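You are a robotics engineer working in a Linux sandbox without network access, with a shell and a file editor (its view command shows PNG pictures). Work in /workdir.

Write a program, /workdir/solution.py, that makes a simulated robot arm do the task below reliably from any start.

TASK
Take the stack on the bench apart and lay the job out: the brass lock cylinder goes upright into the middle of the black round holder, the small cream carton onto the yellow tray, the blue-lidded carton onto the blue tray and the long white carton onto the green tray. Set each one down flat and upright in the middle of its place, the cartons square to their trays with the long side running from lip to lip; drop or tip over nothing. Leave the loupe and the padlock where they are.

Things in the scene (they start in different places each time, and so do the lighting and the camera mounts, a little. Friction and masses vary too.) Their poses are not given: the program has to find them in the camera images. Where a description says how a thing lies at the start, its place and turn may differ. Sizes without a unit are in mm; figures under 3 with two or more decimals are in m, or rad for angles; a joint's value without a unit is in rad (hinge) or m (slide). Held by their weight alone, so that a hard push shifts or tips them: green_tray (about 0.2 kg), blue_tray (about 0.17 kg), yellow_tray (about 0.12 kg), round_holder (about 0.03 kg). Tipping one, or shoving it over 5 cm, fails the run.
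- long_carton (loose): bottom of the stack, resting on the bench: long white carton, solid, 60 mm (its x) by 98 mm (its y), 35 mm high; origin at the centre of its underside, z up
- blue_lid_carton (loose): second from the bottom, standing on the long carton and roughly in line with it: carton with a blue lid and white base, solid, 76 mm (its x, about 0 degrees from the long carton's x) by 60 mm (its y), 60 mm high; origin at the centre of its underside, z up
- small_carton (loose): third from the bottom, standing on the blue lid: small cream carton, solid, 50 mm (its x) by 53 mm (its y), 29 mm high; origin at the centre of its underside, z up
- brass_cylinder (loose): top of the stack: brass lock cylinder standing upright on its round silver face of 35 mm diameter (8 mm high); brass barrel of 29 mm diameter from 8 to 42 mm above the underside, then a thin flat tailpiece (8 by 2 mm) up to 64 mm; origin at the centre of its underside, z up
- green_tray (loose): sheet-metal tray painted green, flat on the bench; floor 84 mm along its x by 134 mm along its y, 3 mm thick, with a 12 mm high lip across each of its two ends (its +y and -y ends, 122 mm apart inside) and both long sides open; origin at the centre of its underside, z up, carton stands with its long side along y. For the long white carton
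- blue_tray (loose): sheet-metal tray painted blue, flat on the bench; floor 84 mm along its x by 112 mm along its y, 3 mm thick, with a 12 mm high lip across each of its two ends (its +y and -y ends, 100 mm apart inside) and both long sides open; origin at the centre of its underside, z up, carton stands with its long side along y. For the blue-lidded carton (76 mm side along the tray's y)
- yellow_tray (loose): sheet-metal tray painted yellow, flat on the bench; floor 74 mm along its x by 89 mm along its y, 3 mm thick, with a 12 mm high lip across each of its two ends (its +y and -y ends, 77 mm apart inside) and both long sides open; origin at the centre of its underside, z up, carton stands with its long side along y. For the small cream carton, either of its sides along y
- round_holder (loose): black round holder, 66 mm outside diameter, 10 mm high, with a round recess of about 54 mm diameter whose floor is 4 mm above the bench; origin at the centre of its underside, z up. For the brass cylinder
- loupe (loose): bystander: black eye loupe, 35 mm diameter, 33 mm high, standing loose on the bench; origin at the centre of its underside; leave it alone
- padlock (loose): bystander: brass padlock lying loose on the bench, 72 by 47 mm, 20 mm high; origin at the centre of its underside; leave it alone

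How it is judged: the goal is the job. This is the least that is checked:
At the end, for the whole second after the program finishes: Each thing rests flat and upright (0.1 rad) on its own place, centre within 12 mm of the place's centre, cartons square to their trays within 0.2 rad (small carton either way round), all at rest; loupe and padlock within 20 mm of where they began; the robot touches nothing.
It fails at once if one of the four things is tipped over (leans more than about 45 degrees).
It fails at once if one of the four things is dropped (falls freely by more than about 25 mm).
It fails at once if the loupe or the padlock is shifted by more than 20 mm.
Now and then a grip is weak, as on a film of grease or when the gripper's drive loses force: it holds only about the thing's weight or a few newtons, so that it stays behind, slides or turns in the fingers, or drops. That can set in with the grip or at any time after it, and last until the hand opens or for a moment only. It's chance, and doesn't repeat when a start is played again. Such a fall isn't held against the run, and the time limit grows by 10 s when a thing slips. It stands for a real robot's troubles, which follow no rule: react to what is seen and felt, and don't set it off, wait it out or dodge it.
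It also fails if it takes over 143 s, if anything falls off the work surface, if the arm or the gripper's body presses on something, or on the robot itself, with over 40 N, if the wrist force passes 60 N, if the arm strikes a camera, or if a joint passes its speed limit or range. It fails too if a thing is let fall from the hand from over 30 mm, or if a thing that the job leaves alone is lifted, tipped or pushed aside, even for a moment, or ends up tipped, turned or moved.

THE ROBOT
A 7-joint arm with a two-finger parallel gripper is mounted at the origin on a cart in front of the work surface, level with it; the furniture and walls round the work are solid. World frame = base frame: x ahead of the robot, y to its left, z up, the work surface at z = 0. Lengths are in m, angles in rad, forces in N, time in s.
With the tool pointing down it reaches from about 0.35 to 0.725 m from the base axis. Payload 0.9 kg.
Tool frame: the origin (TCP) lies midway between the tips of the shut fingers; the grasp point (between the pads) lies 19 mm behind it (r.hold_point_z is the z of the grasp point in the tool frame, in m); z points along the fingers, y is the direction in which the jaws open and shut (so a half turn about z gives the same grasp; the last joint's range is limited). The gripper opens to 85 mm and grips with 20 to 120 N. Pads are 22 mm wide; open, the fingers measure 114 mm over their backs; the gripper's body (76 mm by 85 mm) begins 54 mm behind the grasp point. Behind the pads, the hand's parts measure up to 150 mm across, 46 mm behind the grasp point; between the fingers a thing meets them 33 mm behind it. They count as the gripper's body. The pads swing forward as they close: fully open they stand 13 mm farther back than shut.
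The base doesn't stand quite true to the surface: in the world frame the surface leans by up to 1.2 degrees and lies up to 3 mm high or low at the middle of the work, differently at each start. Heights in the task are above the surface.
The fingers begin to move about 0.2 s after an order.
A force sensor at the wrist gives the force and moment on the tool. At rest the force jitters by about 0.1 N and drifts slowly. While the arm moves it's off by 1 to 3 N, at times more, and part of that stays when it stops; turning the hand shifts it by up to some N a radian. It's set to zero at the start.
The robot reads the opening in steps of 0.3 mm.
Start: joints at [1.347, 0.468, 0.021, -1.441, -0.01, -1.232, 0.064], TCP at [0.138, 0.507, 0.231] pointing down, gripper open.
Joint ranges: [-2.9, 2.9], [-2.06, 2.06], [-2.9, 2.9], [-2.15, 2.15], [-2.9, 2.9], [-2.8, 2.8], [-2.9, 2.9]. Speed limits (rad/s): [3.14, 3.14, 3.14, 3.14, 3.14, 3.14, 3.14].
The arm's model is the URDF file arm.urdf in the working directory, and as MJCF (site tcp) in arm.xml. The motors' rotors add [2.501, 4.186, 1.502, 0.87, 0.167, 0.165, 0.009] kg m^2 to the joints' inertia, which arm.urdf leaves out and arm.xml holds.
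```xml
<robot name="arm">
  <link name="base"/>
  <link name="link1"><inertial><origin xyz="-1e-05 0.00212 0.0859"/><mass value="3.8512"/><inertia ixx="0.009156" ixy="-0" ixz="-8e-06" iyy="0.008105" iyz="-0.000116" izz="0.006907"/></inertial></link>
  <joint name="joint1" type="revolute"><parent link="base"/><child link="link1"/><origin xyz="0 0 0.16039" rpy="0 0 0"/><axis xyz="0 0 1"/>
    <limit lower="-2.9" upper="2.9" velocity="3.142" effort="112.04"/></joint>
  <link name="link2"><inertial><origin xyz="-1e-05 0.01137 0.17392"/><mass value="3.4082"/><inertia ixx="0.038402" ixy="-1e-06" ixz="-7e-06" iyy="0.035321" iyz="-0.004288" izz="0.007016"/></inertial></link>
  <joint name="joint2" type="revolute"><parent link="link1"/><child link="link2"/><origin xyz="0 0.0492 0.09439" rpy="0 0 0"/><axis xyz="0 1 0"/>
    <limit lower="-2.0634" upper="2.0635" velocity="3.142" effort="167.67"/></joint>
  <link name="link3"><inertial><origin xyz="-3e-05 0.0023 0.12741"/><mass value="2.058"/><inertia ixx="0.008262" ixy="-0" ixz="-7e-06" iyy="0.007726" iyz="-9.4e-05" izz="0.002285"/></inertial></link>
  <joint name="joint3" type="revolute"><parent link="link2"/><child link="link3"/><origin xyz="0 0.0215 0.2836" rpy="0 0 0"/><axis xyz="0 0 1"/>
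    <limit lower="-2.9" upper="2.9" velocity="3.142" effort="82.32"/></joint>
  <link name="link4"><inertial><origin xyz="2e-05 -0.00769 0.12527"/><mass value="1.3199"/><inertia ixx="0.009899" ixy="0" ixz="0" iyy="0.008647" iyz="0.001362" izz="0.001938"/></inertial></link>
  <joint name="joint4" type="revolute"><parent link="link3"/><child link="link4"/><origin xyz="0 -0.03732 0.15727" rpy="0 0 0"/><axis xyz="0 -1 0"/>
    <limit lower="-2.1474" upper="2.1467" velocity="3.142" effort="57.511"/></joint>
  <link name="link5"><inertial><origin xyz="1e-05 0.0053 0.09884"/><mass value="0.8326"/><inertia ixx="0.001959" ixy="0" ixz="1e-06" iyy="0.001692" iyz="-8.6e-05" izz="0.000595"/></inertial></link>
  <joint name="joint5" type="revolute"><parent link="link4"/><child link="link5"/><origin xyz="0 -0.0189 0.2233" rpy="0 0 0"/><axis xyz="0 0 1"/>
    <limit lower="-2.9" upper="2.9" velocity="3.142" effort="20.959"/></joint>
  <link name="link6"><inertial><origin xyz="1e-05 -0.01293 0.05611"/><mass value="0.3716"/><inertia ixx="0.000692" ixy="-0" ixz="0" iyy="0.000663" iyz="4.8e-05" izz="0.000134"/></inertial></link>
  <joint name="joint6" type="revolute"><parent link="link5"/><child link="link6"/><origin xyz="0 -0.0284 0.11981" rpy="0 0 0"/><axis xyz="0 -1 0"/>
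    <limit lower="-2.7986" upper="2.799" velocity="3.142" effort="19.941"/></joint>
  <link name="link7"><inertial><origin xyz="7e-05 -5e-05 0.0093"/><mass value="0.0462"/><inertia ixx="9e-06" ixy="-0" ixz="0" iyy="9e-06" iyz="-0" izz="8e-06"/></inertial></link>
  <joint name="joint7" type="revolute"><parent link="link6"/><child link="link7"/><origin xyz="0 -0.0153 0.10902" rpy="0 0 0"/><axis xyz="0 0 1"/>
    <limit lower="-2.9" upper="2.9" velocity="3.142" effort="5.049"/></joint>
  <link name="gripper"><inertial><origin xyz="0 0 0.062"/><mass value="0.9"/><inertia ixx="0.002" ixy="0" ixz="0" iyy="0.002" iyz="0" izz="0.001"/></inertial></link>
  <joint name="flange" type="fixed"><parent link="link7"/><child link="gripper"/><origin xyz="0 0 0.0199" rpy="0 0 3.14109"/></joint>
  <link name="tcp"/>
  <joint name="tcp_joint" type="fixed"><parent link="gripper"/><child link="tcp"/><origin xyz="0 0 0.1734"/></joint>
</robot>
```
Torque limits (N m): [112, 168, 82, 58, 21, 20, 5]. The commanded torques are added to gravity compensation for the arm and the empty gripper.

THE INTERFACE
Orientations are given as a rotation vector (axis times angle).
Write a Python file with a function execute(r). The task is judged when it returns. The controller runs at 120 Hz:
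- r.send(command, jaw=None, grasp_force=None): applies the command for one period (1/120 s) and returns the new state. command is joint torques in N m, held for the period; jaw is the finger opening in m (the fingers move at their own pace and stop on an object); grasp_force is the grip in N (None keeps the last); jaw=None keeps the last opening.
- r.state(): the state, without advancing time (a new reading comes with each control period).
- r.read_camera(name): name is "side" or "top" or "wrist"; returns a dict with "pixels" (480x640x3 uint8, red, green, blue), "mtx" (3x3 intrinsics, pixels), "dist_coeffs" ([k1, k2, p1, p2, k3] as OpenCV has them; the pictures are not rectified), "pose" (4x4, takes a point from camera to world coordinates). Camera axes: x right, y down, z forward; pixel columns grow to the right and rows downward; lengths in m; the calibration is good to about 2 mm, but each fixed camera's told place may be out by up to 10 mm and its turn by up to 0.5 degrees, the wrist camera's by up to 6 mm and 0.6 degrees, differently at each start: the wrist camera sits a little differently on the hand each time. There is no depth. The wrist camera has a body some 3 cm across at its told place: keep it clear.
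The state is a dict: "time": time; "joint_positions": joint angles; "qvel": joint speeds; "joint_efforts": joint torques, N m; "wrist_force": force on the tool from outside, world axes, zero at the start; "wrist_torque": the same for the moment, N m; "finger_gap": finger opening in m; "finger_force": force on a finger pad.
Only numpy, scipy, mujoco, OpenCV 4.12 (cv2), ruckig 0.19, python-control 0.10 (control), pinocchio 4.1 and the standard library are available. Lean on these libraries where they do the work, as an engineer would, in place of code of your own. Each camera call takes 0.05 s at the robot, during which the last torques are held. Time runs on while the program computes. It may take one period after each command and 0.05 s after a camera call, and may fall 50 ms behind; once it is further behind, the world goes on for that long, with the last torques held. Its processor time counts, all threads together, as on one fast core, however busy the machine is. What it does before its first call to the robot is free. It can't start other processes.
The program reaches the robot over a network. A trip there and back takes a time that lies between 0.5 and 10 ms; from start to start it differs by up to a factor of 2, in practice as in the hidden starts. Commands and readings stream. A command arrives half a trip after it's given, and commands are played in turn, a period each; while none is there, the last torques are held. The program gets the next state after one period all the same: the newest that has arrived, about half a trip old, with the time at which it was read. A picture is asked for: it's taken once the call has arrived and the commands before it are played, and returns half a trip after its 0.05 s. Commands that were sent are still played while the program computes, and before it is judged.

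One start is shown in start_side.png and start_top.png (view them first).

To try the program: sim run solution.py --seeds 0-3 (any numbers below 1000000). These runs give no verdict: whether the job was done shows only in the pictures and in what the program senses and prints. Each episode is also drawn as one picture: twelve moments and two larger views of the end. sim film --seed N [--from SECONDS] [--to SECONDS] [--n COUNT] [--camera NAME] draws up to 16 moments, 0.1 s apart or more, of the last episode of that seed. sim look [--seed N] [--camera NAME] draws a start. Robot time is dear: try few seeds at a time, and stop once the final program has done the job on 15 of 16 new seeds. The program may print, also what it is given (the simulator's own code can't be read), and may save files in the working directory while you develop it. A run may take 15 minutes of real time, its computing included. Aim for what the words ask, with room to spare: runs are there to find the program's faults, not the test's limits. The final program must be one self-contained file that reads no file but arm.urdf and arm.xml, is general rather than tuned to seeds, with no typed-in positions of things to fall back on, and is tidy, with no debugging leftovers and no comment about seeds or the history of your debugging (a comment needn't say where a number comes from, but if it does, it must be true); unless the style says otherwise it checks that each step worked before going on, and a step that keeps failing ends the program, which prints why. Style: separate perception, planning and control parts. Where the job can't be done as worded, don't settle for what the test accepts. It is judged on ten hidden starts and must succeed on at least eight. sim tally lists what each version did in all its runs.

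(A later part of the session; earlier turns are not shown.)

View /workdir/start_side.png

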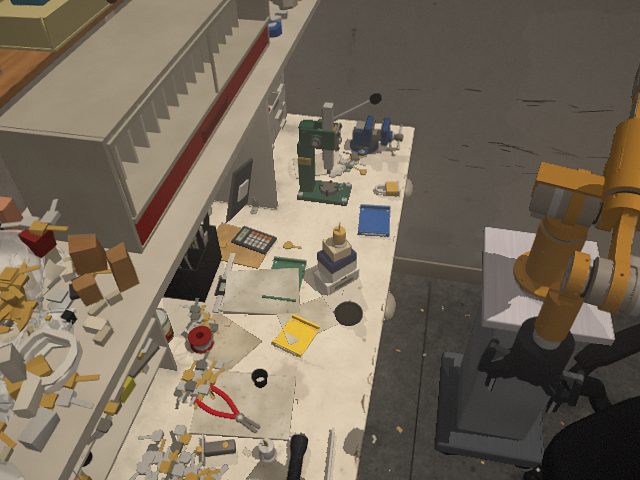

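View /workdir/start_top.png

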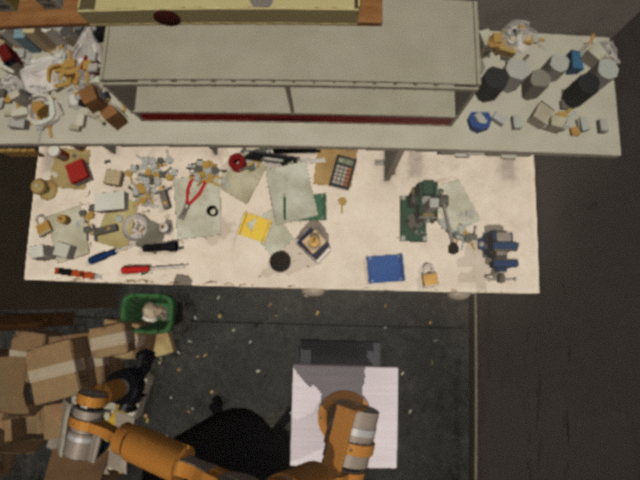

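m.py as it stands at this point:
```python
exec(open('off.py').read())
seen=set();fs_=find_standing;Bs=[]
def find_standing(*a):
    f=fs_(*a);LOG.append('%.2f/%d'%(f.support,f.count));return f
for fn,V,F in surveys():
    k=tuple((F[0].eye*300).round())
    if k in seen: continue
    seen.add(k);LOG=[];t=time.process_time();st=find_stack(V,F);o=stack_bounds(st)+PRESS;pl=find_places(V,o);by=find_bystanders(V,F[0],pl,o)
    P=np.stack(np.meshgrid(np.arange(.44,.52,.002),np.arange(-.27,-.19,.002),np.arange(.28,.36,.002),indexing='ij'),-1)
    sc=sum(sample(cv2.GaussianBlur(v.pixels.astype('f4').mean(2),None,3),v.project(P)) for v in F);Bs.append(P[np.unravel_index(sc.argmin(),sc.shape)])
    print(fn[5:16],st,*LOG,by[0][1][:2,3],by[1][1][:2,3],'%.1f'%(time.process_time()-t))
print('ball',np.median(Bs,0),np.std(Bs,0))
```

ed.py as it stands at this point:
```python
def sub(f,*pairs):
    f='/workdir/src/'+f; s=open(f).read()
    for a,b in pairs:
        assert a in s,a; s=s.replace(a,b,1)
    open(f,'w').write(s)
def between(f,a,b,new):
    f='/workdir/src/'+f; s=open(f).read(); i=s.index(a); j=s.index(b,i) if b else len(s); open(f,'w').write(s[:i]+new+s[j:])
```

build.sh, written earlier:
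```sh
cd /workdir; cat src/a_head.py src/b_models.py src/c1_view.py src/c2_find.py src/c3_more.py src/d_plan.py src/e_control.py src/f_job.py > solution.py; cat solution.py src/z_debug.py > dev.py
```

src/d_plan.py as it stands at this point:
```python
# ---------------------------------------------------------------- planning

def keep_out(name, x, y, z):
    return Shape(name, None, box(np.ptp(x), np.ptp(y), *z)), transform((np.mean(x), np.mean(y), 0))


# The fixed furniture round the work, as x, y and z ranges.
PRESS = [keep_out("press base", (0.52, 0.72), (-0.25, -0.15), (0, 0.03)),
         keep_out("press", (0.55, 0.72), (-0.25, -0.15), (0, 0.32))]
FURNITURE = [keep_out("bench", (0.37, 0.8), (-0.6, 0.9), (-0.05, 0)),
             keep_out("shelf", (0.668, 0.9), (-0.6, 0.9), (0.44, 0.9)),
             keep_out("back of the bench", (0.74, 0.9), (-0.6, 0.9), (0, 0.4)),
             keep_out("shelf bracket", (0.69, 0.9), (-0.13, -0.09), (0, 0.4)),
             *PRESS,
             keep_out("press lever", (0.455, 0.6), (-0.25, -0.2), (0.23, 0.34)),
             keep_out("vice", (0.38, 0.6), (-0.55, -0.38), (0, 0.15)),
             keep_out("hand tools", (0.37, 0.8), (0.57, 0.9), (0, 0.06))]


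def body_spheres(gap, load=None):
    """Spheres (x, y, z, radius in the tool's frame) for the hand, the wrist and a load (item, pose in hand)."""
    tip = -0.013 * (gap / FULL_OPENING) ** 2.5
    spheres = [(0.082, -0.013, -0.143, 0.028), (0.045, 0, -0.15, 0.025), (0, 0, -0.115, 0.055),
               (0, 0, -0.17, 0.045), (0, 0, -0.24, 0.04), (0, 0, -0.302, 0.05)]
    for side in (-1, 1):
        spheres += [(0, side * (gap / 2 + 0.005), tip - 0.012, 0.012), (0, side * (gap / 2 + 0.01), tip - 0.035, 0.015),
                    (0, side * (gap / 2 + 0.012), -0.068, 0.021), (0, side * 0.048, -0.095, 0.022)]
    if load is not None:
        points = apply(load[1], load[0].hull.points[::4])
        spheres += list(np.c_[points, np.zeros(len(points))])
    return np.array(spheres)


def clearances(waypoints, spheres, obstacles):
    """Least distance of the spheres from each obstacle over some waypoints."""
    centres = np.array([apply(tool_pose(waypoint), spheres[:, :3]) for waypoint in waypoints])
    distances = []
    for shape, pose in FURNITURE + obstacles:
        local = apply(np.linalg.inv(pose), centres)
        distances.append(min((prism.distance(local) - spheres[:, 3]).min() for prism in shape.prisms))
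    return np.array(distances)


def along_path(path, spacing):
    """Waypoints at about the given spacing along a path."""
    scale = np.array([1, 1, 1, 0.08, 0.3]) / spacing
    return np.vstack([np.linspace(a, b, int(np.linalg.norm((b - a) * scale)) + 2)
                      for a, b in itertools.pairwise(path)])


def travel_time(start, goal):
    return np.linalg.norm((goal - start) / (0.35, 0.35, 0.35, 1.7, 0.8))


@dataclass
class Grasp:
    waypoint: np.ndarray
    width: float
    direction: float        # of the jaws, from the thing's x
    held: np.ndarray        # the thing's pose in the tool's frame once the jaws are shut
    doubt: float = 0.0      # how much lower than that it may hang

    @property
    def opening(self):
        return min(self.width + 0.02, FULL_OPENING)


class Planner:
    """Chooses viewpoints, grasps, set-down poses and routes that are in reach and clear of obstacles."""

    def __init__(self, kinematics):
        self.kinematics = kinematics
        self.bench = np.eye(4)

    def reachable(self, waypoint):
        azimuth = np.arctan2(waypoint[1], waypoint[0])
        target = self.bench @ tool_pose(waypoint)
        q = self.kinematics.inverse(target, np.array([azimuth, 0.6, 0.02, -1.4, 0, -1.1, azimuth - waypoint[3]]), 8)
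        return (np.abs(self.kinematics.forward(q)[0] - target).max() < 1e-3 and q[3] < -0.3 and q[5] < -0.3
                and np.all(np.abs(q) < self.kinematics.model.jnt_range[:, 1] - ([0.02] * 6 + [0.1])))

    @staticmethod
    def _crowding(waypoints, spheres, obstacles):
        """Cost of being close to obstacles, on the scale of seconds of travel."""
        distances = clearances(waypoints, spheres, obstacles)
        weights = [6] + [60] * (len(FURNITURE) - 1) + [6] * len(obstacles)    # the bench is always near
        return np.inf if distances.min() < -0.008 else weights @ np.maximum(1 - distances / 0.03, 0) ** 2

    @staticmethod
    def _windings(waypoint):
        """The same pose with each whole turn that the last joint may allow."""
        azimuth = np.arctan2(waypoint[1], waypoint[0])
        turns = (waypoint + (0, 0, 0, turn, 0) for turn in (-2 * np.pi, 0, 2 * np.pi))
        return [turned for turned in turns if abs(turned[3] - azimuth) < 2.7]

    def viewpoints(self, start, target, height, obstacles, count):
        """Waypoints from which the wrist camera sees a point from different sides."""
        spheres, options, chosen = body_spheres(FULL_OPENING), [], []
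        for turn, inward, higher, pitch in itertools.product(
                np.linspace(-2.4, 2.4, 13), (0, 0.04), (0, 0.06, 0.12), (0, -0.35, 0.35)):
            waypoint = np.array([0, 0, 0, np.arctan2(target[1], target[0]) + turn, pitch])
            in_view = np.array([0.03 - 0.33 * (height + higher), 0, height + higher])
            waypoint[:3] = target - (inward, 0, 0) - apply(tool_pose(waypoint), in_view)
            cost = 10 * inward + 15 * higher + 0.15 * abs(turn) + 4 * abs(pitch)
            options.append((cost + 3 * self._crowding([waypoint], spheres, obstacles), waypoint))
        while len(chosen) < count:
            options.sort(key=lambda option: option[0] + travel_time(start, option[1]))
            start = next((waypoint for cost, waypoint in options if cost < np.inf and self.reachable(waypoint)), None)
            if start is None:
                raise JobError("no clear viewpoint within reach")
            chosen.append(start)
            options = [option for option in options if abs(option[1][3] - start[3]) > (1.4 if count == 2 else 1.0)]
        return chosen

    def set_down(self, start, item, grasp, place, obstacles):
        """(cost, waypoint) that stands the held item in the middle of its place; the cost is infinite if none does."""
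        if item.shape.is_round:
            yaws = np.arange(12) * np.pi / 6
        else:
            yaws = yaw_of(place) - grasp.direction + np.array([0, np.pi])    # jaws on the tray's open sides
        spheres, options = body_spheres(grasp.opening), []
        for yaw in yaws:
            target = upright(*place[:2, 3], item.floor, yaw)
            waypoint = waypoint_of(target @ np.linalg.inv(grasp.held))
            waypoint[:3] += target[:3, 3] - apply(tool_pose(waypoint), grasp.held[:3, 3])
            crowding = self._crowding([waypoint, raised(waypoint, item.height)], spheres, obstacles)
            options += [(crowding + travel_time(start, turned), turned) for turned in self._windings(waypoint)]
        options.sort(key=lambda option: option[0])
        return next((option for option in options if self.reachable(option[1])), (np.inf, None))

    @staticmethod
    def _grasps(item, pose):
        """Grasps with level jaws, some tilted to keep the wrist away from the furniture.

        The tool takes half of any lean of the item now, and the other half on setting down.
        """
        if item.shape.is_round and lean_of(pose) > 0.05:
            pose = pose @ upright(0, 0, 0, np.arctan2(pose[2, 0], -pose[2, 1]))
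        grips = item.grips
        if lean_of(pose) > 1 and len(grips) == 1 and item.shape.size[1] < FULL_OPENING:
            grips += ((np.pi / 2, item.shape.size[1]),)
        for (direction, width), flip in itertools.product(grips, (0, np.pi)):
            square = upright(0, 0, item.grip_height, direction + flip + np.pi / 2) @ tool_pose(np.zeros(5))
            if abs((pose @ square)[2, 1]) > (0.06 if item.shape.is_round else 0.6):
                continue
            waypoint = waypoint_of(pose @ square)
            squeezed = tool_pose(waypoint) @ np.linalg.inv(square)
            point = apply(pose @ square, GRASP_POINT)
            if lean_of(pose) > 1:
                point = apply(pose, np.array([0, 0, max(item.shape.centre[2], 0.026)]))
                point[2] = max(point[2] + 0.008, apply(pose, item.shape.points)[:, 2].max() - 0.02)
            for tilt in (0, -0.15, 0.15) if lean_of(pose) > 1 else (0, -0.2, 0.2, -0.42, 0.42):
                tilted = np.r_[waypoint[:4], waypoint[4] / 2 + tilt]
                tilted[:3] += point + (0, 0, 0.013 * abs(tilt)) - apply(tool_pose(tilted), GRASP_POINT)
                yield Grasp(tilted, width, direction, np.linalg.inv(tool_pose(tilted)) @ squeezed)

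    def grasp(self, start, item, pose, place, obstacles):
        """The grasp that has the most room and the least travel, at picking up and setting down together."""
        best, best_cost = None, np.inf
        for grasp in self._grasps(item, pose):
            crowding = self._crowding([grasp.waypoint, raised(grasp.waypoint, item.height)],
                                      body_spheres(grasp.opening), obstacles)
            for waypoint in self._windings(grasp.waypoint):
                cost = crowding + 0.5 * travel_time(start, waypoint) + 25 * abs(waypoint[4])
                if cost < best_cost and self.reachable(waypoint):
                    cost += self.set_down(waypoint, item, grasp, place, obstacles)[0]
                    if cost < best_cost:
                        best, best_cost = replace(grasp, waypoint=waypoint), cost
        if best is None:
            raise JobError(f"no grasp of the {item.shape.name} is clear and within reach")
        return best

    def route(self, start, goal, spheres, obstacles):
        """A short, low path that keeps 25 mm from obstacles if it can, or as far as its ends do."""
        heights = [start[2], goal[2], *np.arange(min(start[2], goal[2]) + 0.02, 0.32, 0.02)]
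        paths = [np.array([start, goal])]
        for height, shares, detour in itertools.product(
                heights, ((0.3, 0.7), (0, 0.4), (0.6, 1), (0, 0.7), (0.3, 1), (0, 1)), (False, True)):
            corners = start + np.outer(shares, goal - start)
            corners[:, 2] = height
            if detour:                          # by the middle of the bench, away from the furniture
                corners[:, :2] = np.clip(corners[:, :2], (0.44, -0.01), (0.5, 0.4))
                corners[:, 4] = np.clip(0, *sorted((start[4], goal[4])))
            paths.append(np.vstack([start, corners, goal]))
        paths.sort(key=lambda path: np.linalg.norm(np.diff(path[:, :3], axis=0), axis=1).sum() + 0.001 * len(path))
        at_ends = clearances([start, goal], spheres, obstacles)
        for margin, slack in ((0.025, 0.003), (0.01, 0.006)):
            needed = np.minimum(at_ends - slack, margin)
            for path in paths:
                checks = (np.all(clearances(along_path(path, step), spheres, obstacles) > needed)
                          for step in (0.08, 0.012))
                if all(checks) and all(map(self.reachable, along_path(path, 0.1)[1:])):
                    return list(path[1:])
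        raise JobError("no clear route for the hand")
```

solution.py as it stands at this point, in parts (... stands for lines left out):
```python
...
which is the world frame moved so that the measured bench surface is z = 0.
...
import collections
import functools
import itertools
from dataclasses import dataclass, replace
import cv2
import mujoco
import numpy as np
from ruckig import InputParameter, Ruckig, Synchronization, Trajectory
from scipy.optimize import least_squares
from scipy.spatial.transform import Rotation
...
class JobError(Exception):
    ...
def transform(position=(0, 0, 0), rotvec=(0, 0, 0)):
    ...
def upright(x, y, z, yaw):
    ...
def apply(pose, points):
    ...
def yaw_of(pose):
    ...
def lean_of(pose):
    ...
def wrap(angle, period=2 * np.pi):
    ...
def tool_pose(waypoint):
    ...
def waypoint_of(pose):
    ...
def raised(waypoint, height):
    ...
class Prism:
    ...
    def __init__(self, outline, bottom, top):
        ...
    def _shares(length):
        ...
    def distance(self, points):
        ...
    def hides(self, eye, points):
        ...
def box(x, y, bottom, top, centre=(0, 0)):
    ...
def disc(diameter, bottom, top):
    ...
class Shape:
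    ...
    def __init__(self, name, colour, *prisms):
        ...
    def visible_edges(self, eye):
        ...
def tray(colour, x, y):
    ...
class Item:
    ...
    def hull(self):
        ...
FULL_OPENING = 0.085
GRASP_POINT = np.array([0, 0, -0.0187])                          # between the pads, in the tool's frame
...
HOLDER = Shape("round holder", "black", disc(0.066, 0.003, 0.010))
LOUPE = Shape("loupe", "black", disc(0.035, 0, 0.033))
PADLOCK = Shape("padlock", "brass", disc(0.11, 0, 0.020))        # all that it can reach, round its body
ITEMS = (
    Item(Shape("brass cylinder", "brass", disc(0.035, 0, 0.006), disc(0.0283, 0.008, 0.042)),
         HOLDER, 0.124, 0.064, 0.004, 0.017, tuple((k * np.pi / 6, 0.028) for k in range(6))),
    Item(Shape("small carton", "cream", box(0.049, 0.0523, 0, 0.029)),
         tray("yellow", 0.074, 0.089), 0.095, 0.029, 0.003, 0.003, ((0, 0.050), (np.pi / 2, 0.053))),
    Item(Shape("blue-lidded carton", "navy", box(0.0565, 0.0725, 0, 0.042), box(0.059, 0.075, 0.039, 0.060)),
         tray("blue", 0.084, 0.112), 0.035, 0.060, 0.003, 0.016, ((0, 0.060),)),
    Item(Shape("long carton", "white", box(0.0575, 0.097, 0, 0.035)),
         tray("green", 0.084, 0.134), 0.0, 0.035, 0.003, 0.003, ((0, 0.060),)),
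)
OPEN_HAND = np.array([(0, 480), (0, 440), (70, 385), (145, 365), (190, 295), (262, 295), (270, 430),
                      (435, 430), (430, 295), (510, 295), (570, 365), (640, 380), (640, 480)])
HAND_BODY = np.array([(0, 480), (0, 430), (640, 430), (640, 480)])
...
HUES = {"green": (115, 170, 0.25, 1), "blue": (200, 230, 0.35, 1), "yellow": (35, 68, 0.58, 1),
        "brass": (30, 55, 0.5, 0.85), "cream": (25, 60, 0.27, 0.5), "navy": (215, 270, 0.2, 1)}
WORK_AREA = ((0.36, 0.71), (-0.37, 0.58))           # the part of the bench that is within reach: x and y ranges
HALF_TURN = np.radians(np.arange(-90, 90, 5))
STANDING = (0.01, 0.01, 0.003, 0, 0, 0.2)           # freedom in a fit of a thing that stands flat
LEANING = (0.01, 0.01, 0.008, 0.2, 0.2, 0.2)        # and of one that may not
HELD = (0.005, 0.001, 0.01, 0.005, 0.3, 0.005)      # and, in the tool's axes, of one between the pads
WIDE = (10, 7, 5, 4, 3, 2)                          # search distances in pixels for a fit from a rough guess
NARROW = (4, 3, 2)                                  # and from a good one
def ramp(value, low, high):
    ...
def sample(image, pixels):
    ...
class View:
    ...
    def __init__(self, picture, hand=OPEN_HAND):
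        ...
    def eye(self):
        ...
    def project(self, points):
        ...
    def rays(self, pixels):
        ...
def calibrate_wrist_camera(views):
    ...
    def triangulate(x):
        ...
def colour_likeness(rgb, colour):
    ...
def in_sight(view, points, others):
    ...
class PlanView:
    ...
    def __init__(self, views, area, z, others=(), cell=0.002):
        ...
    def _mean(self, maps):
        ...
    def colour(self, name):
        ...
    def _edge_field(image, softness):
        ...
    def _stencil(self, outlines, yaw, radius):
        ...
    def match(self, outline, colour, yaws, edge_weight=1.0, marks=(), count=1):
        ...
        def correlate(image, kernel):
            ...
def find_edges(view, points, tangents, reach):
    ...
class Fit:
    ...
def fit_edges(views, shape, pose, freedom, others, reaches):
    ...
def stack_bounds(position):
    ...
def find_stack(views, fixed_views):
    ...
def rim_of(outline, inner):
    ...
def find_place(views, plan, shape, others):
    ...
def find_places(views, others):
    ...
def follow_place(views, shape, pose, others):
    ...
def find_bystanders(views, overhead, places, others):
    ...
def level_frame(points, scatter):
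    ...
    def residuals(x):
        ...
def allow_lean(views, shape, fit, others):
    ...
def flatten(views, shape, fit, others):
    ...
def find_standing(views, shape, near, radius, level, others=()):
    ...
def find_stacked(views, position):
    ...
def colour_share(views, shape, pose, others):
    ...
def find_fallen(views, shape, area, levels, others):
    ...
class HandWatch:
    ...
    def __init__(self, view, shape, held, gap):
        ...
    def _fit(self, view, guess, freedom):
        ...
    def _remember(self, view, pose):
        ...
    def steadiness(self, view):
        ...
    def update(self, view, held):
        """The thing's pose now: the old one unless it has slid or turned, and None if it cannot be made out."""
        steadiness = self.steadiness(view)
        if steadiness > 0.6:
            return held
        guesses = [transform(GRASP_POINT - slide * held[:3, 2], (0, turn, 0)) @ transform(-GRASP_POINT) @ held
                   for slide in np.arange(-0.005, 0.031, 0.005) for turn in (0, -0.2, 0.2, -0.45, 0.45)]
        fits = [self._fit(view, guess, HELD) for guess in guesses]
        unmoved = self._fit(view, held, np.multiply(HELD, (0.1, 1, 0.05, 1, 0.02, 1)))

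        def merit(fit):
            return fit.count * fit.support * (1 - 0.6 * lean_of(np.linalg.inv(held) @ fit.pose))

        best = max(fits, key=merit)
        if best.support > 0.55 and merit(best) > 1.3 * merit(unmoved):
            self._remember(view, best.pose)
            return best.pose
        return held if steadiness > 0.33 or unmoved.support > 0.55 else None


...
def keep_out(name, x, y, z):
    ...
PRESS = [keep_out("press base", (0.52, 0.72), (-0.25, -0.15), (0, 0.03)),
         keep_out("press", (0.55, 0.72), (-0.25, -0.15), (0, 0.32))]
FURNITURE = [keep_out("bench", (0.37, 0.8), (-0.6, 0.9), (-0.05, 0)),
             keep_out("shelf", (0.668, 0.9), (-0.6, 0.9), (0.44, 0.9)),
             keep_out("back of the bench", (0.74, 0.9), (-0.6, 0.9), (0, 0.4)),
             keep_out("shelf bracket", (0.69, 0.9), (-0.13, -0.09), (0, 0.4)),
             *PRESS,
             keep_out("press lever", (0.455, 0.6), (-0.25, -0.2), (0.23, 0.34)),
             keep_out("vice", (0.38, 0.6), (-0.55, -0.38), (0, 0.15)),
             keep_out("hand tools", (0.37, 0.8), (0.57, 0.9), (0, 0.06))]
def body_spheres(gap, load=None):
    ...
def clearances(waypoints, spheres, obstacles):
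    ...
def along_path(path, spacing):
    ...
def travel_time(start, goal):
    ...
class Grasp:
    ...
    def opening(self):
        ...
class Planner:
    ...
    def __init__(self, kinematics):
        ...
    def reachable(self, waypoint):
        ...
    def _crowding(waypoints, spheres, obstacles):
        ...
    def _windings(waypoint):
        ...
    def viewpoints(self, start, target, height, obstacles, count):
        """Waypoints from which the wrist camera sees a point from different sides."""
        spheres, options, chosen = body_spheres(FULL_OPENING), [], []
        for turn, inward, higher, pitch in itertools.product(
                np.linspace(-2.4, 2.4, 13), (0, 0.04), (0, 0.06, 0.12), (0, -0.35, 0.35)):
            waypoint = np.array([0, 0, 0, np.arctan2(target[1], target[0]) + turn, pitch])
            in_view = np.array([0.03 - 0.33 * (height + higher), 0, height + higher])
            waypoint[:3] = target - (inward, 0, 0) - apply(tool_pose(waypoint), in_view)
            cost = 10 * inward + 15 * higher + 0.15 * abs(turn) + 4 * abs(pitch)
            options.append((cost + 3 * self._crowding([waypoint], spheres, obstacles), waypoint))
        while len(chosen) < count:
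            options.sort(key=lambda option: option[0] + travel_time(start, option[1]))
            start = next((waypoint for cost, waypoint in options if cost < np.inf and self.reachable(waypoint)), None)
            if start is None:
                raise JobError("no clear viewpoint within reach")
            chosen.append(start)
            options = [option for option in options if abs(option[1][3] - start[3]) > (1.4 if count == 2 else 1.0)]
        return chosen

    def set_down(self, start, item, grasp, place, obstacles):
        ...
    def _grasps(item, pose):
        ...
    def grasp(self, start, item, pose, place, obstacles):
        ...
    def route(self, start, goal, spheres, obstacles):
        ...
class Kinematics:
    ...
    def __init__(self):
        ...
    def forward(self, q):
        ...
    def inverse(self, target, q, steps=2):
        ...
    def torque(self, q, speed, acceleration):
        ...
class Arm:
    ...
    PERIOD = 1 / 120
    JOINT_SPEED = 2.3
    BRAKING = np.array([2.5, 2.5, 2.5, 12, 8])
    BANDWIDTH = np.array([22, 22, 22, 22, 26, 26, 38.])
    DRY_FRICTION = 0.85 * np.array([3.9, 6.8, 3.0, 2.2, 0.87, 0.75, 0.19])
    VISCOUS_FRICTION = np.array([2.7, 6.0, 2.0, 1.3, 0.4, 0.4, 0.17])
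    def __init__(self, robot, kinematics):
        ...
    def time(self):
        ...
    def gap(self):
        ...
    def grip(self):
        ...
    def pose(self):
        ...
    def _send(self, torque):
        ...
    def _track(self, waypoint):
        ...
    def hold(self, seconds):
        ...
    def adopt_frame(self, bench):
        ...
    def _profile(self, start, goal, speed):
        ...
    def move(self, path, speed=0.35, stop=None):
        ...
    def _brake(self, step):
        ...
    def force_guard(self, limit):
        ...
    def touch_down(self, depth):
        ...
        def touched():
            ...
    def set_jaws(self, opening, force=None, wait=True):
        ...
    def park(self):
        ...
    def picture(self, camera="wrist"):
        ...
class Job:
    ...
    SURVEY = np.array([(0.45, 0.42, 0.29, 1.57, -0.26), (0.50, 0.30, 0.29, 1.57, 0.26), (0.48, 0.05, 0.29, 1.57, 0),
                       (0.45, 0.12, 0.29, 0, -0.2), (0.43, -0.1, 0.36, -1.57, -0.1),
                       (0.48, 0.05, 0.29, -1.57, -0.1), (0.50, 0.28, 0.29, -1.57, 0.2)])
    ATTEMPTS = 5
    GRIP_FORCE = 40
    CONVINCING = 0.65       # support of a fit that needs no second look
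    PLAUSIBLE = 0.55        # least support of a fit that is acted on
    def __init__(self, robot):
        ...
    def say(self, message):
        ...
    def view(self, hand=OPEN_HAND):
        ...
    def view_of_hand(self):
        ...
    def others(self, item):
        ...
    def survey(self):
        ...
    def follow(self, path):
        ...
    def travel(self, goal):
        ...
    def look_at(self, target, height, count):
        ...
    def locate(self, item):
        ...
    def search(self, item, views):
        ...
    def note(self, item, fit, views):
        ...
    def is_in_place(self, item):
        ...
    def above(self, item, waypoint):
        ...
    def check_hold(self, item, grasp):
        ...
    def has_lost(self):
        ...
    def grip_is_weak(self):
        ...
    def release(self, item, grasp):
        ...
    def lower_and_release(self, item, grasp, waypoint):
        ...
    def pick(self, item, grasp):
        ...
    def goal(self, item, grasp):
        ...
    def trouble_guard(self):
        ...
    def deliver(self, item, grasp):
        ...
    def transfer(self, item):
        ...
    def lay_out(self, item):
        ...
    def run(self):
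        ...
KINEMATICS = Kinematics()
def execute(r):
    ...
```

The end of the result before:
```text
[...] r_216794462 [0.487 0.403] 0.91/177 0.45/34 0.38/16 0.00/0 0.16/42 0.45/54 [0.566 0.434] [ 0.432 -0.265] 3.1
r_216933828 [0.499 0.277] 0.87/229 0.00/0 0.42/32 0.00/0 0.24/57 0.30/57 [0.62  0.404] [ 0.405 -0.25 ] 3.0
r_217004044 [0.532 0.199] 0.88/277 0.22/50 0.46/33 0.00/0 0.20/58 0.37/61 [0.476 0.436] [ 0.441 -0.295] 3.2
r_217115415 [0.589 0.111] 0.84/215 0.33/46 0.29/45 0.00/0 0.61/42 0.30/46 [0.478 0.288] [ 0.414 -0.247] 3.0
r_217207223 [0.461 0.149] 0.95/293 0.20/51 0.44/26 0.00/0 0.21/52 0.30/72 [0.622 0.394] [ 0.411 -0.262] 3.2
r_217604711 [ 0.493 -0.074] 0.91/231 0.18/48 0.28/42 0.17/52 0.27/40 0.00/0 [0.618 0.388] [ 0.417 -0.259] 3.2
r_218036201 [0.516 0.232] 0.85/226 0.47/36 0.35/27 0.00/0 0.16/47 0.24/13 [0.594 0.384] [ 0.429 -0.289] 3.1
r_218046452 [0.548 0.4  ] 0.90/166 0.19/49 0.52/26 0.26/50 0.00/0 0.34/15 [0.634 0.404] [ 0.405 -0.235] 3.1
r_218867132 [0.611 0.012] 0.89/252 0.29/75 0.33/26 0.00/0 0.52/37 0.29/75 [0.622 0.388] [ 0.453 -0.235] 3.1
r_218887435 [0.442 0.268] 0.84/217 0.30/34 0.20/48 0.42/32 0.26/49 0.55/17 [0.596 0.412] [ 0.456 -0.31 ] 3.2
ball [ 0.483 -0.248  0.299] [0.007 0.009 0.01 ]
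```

```bash
cd /workdir; sim run dev.py --seeds 100-101 | tee o1; cat > m.py <<'E'
exec(open('off.py').read())
import re
fs=re.findall(r'data/r_\d+.pkl',open('o1').read());ims=[]
for fn,V,F in surveys():
    if fn in fs:
        P=np.stack(np.meshgrid(np.arange(.44,.52,.001),np.arange(-.28,-.19,.001),np.arange(.26,.36,.001),indexing='ij'),-1)
        sc=sum(sample(cv2.GaussianBlur(v.pixels.astype('f4').mean(2),None,s),v.project(P)) for v,s in ((F[0],3),(F[1],3),(V[4],14)));print(P[np.unravel_index(sc.argmin(),sc.shape)])
        if fn==fs[1]:
            ims=[draw(v,FURNITURE[3:8],sc=1.5) for v in (V[4],V[2],V[5],F[1])]
cv2.imwrite('v.png',grid(ims,2))
E
python m.py
```

View /workdir/v.png

```text
seed 100: ran (71.76 s, 7.32 s of it while the program computed)
  peaks (forces smoothed over 0.04 s; joint_speed as a share of its limit): {'wrist_N': 12.25, 'joint_speed': 0.66}
  printed:
          . touch True at 0.7 mm
      28.9 s  brass cylinder: stands 0.1 mm from the middle of the round holder
          . 37.3 hand steady 0.64/33 d [0. 0. 0.] rot 0.0
          . touch True at 0.8 mm
      42.4 s  small carton: stands 0.2 mm from the middle of the yellow tray, 0.018 rad off square
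          . touch True at 1.0 mm
      55.7 s  blue-lidded carton: stands 0.6 mm from the middle of the blue tray, 0.005 rad off square
          . touch True at -0.8 mm
      69.9 s  long carton: stands 1.1 mm from the middle of the green tray, 0.001 rad off square
      69.9 s  done: all four things are in their places
          ! weak at 61.51 z 0.001 [ 9.7 43.3 43.3 43.3 43.3 43.3 43.3 43.3 43.3 43.3 43.3 43.3 43.3]
    /workdir/data/r_219617806.pkl
seed 101: ran (75.42 s, 7.02 s of it while the program computed)
  peaks (forces smoothed over 0.04 s; joint_speed as a share of its limit): {'wrist_N': 14.59, 'joint_speed': 0.66}
  printed:
          . touch True at 1.2 mm
      27.1 s  brass cylinder: stands 0.5 mm from the middle of the round holder
          . 33.3 hand steady 0.71/28 d [0. 0. 0.] rot 0.0
          . 35.7 hand steady 0.75/28 d [0. 0. 0.] rot 0.0
          . touch True at 1.9 mm
      43.5 s  small carton: stands 1.5 mm from the middle of the yellow tray, 0.006 rad off square
          . touch True at 0.6 mm
      59.5 s  blue-lidded carton: stands 0.7 mm from the middle of the blue tray, 0.002 rad off square
          . touch True at 0.5 mm
      73.5 s  long carton: stands 1.2 mm from the middle of the green tray, 0.000 rad off square
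      73.5 s  done: all four things are in their places
    /workdir/data/r_219616963.pkl
seed 100 drawn, picture: /workdir/pics/film_53_100.png
seed 101 drawn, picture: /workdir/pics/film_53_101.png
2 run
[ 0.483 -0.246  0.312]
[ 0.486 -0.265  0.291]
```

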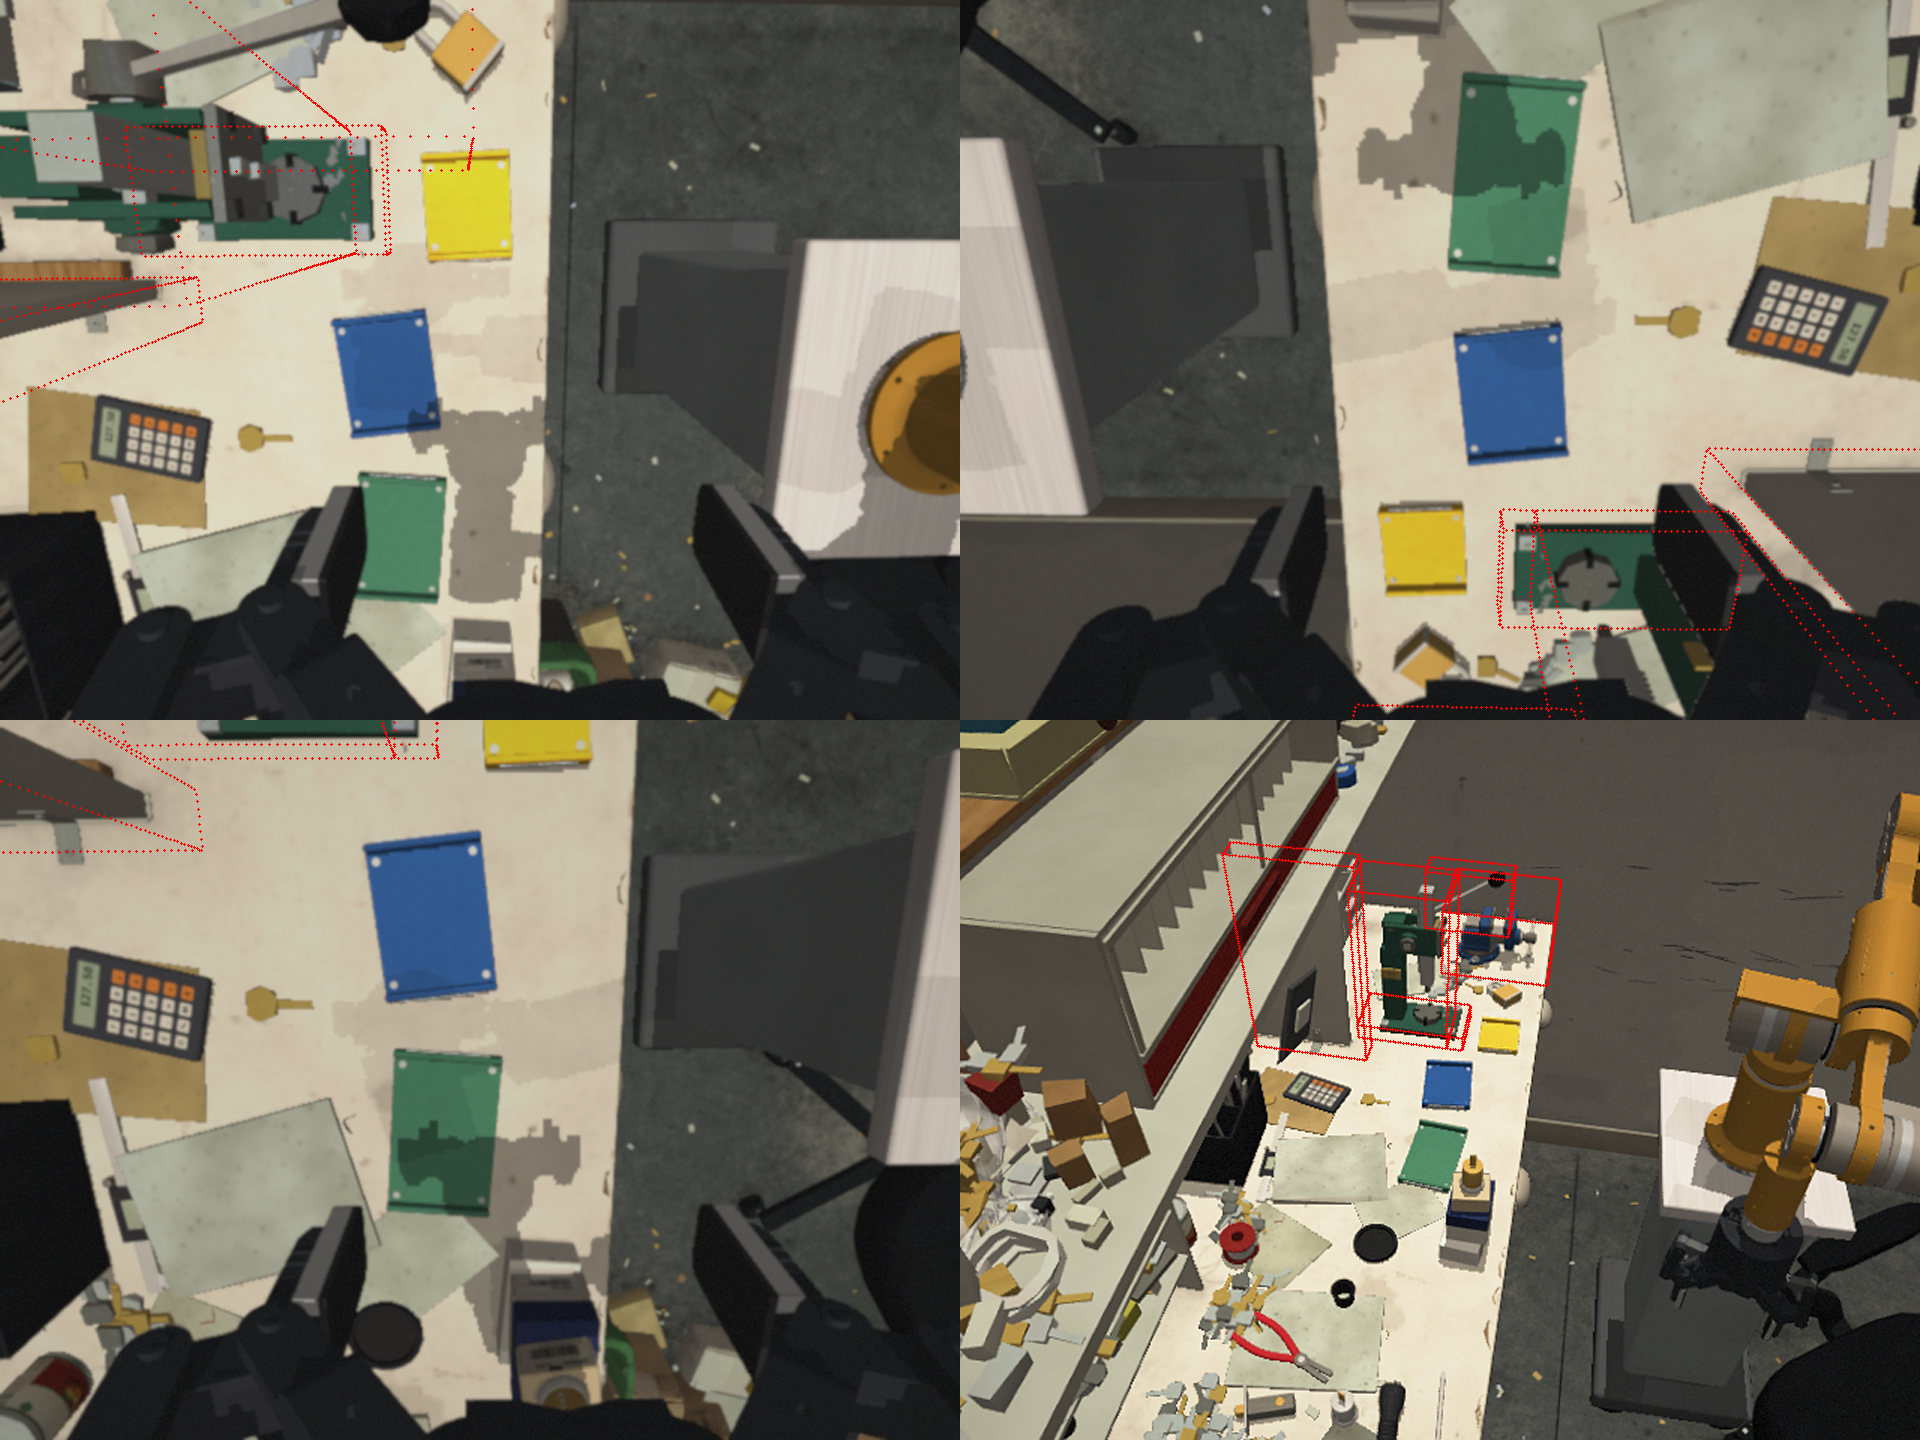

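```bash
cd /workdir; python - <<'E'
from ed import *
sub('d_plan.py',('(0.52, 0.72), (-0.25, -0.15), (0, 0.03)','(0.532, 0.72), (-0.245, -0.158), (0, 0.025)'),('(0.55, 0.72), (-0.25, -0.15), (0, 0.32)','(0.56, 0.72), (-0.26, -0.157), (0, 0.32)'),
('(0.69, 0.9), (-0.13, -0.09)','(0.715, 0.9), (-0.125, -0.1)'),('"press lever", (0.455, 0.6), (-0.25, -0.2), (0.23, 0.34)','"press lever and beyond", (0.3, 0.6), (-0.5, -0.222), (0.27, 0.6)'),('-0.42, 0.42','-0.45, 0.45'))
E
sh build.sh; sed -i 's/(68,118)/(6,68,118,135)/' mc.py
export OMP_NUM_THREADS=1; python mc.py plain 0 35 >o1 2>&1 & python mc.py plain 35 70 >o2 2>&1 & python mc.py plain 70 105 >o3 2>&1 &  python mc.py plain 105 140 >o4 2>&1; wait; tail -n 60 o1 o2 o3 o4
```

```text
==> o1 <==
21 small carton close press lever and beyond 0.0039 [ 0.458 -0.238  0.074 -1.745 -0.45 ]
21 small carton verify no clear viewpoint within reach [ 0.459 -0.23   0.003] [ 0.459 -0.23 ] [ 0.458 -0.238  0.047 -1.745 -0.45 ]
24 blue-lidded carton verify no clear viewpoint within reach [ 0.471 -0.224  0.003] [ 0.471 -0.224] [ 0.472 -0.232  0.078  1.658  0.45 ]
29 long carton close press base 0.0058 [ 0.47  -0.186  0.009  1.396  0.2  ]
Counter({'pitch 0.0': 106, 'ok': 32, 'pitch 0.2': 23, 'pitch 0.5': 4, 'verify': 2})

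==> o2 <==
43 long carton close press 0.001 [ 0.453 -0.128  0.003 -0.508  0.   ]
44 blue-lidded carton close press 0.0034 [ 0.583 -0.102  0.054 -0.566 -0.2  ]
52 brass cylinder close press lever and beyond 0.005 [ 0.456 -0.21   0.084  1.571  0.2  ]
Counter({'pitch 0.0': 114, 'ok': 34, 'pitch 0.2': 20, 'pitch 0.5': 2})

==> o3 <==
Counter({'pitch 0.0': 104, 'ok': 35, 'pitch 0.2': 33, 'pitch 0.5': 3})

==> o4 <==
106 small carton close press lever and beyond 0.0039 [ 0.457 -0.223  0.074 -1.484 -0.45 ]
136 long carton verify no clear viewpoint within reach [ 0.456 -0.221  0.003] [ 0.456 -0.221] [ 0.458 -0.229  0.053  1.833  0.45 ]
Counter({'pitch 0.0': 110, 'ok': 32, 'pitch 0.2': 19, 'pitch 0.5': 3, 'verify': 1})
```

```bash
cd /workdir; python - <<'E'
from ed import *
sub('d_plan.py',('for turn, inward, higher, pitch in','for turn, aside, higher, pitch in'),('13), (0, 0.04), (0, 0.06, 0.12)','13), ((0, 0, 0), (-0.04, 0, 0), (0, 0.07, 0)), (0, 0.08)'),
('target - (inward, 0, 0) -','target + aside -'),('10 * inward + 15','20 * np.linalg.norm(aside) + 15'))
E
sh build.sh; awk 'length>120{print FILENAME": "FNR}' solution.py
export OMP_NUM_THREADS=1; python mc.py plain 0 35 >o1 2>&1 & python mc.py plain 35 70 >o2 2>&1 & python mc.py plain 70 105 >o3 2>&1 &  python mc.py plain 105 140 >o4 2>&1; wait; tail -n 60 o1 o2 o3 o4; python -c "
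import pickle;R=pickle.load(open('lay.pkl','rb'));print([(s,round(r[4][0],3)) for s,r in R.items() if r[4][0]>.61])"; sim run dev.py --seeds 2024,2044,2052,2136
```

```text
==> o1 <==
21 small carton close press lever and beyond 0.0039 [ 0.458 -0.238  0.074 -1.745 -0.45 ]
29 long carton close press base 0.0058 [ 0.47  -0.186  0.009  1.396  0.2  ]
Counter({'pitch 0.0': 109, 'ok': 34, 'pitch 0.2': 23, 'pitch 0.5': 4})

==> o2 <==
43 long carton close press 0.001 [ 0.453 -0.128  0.003 -0.508  0.   ]
44 blue-lidded carton close press 0.0034 [ 0.583 -0.102  0.054 -0.566 -0.2  ]
52 brass cylinder close press lever and beyond 0.005 [ 0.456 -0.21   0.084  1.571  0.2  ]
Counter({'pitch 0.0': 114, 'ok': 34, 'pitch 0.2': 21, 'pitch 0.5': 1})

==> o3 <==
Counter({'pitch 0.0': 104, 'ok': 35, 'pitch 0.2': 33, 'pitch 0.5': 3})

==> o4 <==
106 small carton close press lever and beyond 0.0039 [ 0.457 -0.223  0.074 -1.484 -0.45 ]
Counter({'pitch 0.0': 110, 'ok': 33, 'pitch 0.2': 19, 'pitch 0.5': 3})
[('2023', np.float64(0.612)), ('2026', np.float64(0.621)), ('2089', np.float64(0.642)), ('2128', np.float64(0.624))]
seed 2024: ran (74.48 s, 7.79 s of it while the program computed)
  peaks (forces smoothed over 0.04 s; joint_speed as a share of its limit): {'wrist_N': 16.82, 'joint_speed': 0.72}
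  printed:
          . touch True at 0.7 mm
      28.3 s  brass cylinder: stands 0.6 mm from the middle of the round holder
          . touch True at 0.5 mm
      42.0 s  small carton: stands 0.8 mm from the middle of the yellow tray, 0.004 rad off square
          . touch True at 2.1 mm
      58.4 s  blue-lidded carton: stands 0.6 mm from the middle of the blue tray, 0.003 rad off square
          . touch True at 0.8 mm
      72.6 s  long carton: stands 1.0 mm from the middle of the green tray, 0.003 rad off square
      72.6 s  done: all four things are in their places
          ! weak at 21.03 z 0.142 [ 8.6 41.6 41.6 41.6 41.6 41.6 41.6 41.6 41.6 41.6 41.6 41.6 41.6]
    /workdir/data/r_220382505.pkl
seed 2044: ran (48.31 s, 6.16 s of it while the program computed)
  peaks (forces smoothed over 0.04 s; joint_speed as a share of its limit): {'wrist_N': 9.37, 'joint_speed': 0.66}
  printed:
          . 24.5 hand steady 0.76/33 d [0. 0. 0.] rot 0.0
          . touch True at 1.5 mm
      29.7 s  brass cylinder: stands 0.3 mm from the middle of the round holder
          . touch True at 2.3 mm
      43.1 s  small carton: stands 0.4 mm from the middle of the yellow tray, 0.002 rad off square
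      46.5 s  stopped: no grasp of the blue-lidded carton is clear and within reach
          ! weak at 21.78 z 0.142 [ 4.5 41.6 41.6 41.6 41.6 41.6 41.6 41.6 41.6 41.6 41.6 41.6 41.6]
    /workdir/data/r_220357906.pkl
seed 2052: ran (77.78 s, 8.09 s of it while the program computed)
  peaks (forces smoothed over 0.04 s; joint_speed as a share of its limit): {'wrist_N': 18.64, 'joint_speed': 0.74}
  printed:
          . touch True at -0.1 mm
      31.7 s  brass cylinder: stands 0.6 mm from the middle of the round holder
          . touch True at 1.0 mm
      45.1 s  small carton: stands 0.4 mm from the middle of the yellow tray, 0.003 rad off square
          . touch True at -0.3 mm
      60.1 s  blue-lidded carton: stands 1.5 mm from the middle of the blue tray, 0.001 rad off square
          . touch True at -0.3 mm
      75.9 s  long carton: stands 1.0 mm from the middle of the green tray, 0.005 rad off square
      75.9 s  done: all four things are in their places
    /workdir/data/r_220383703.pkl
seed 2136: ran (72.71 s, 7.0 s of it while the program computed)
  peaks (forces smoothed over 0.04 s; joint_speed as a share of its limit): {'wrist_N': 11.73, 'joint_speed': 0.74}
  printed:
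          . touch True at 0.3 mm
      29.1 s  brass cylinder: stands 0.2 mm from the middle of the round holder
          . touch True at 0.9 mm
      41.6 s  small carton: stands 0.7 mm from the middle of the yellow tray, 0.009 rad off square
          . touch True at 0.6 mm
      55.1 s  blue-lidded carton: stands 0.3 mm from the middle of the blue tray, 0.003 rad off square
          . 61.8 hand steady 0.70/23 d [0. 0. 0.] rot 0.0
          . touch True at 0.3 mm
      70.9 s  long carton: stands 1.2 mm from the middle of the green tray, 0.006 rad off square
      70.9 s  done: all four things are in their places
    /workdir/data/r_220379107.pkl
seed 2024 drawn, picture: /workdir/pics/film_57_2024.png
seed 2044 drawn, picture: /workdir/pics/film_57_2044.png
seed 2052 drawn, picture: /workdir/pics/film_57_2052.png
seed 2136 drawn, picture: /workdir/pics/film_57_2136.png
4 run
```

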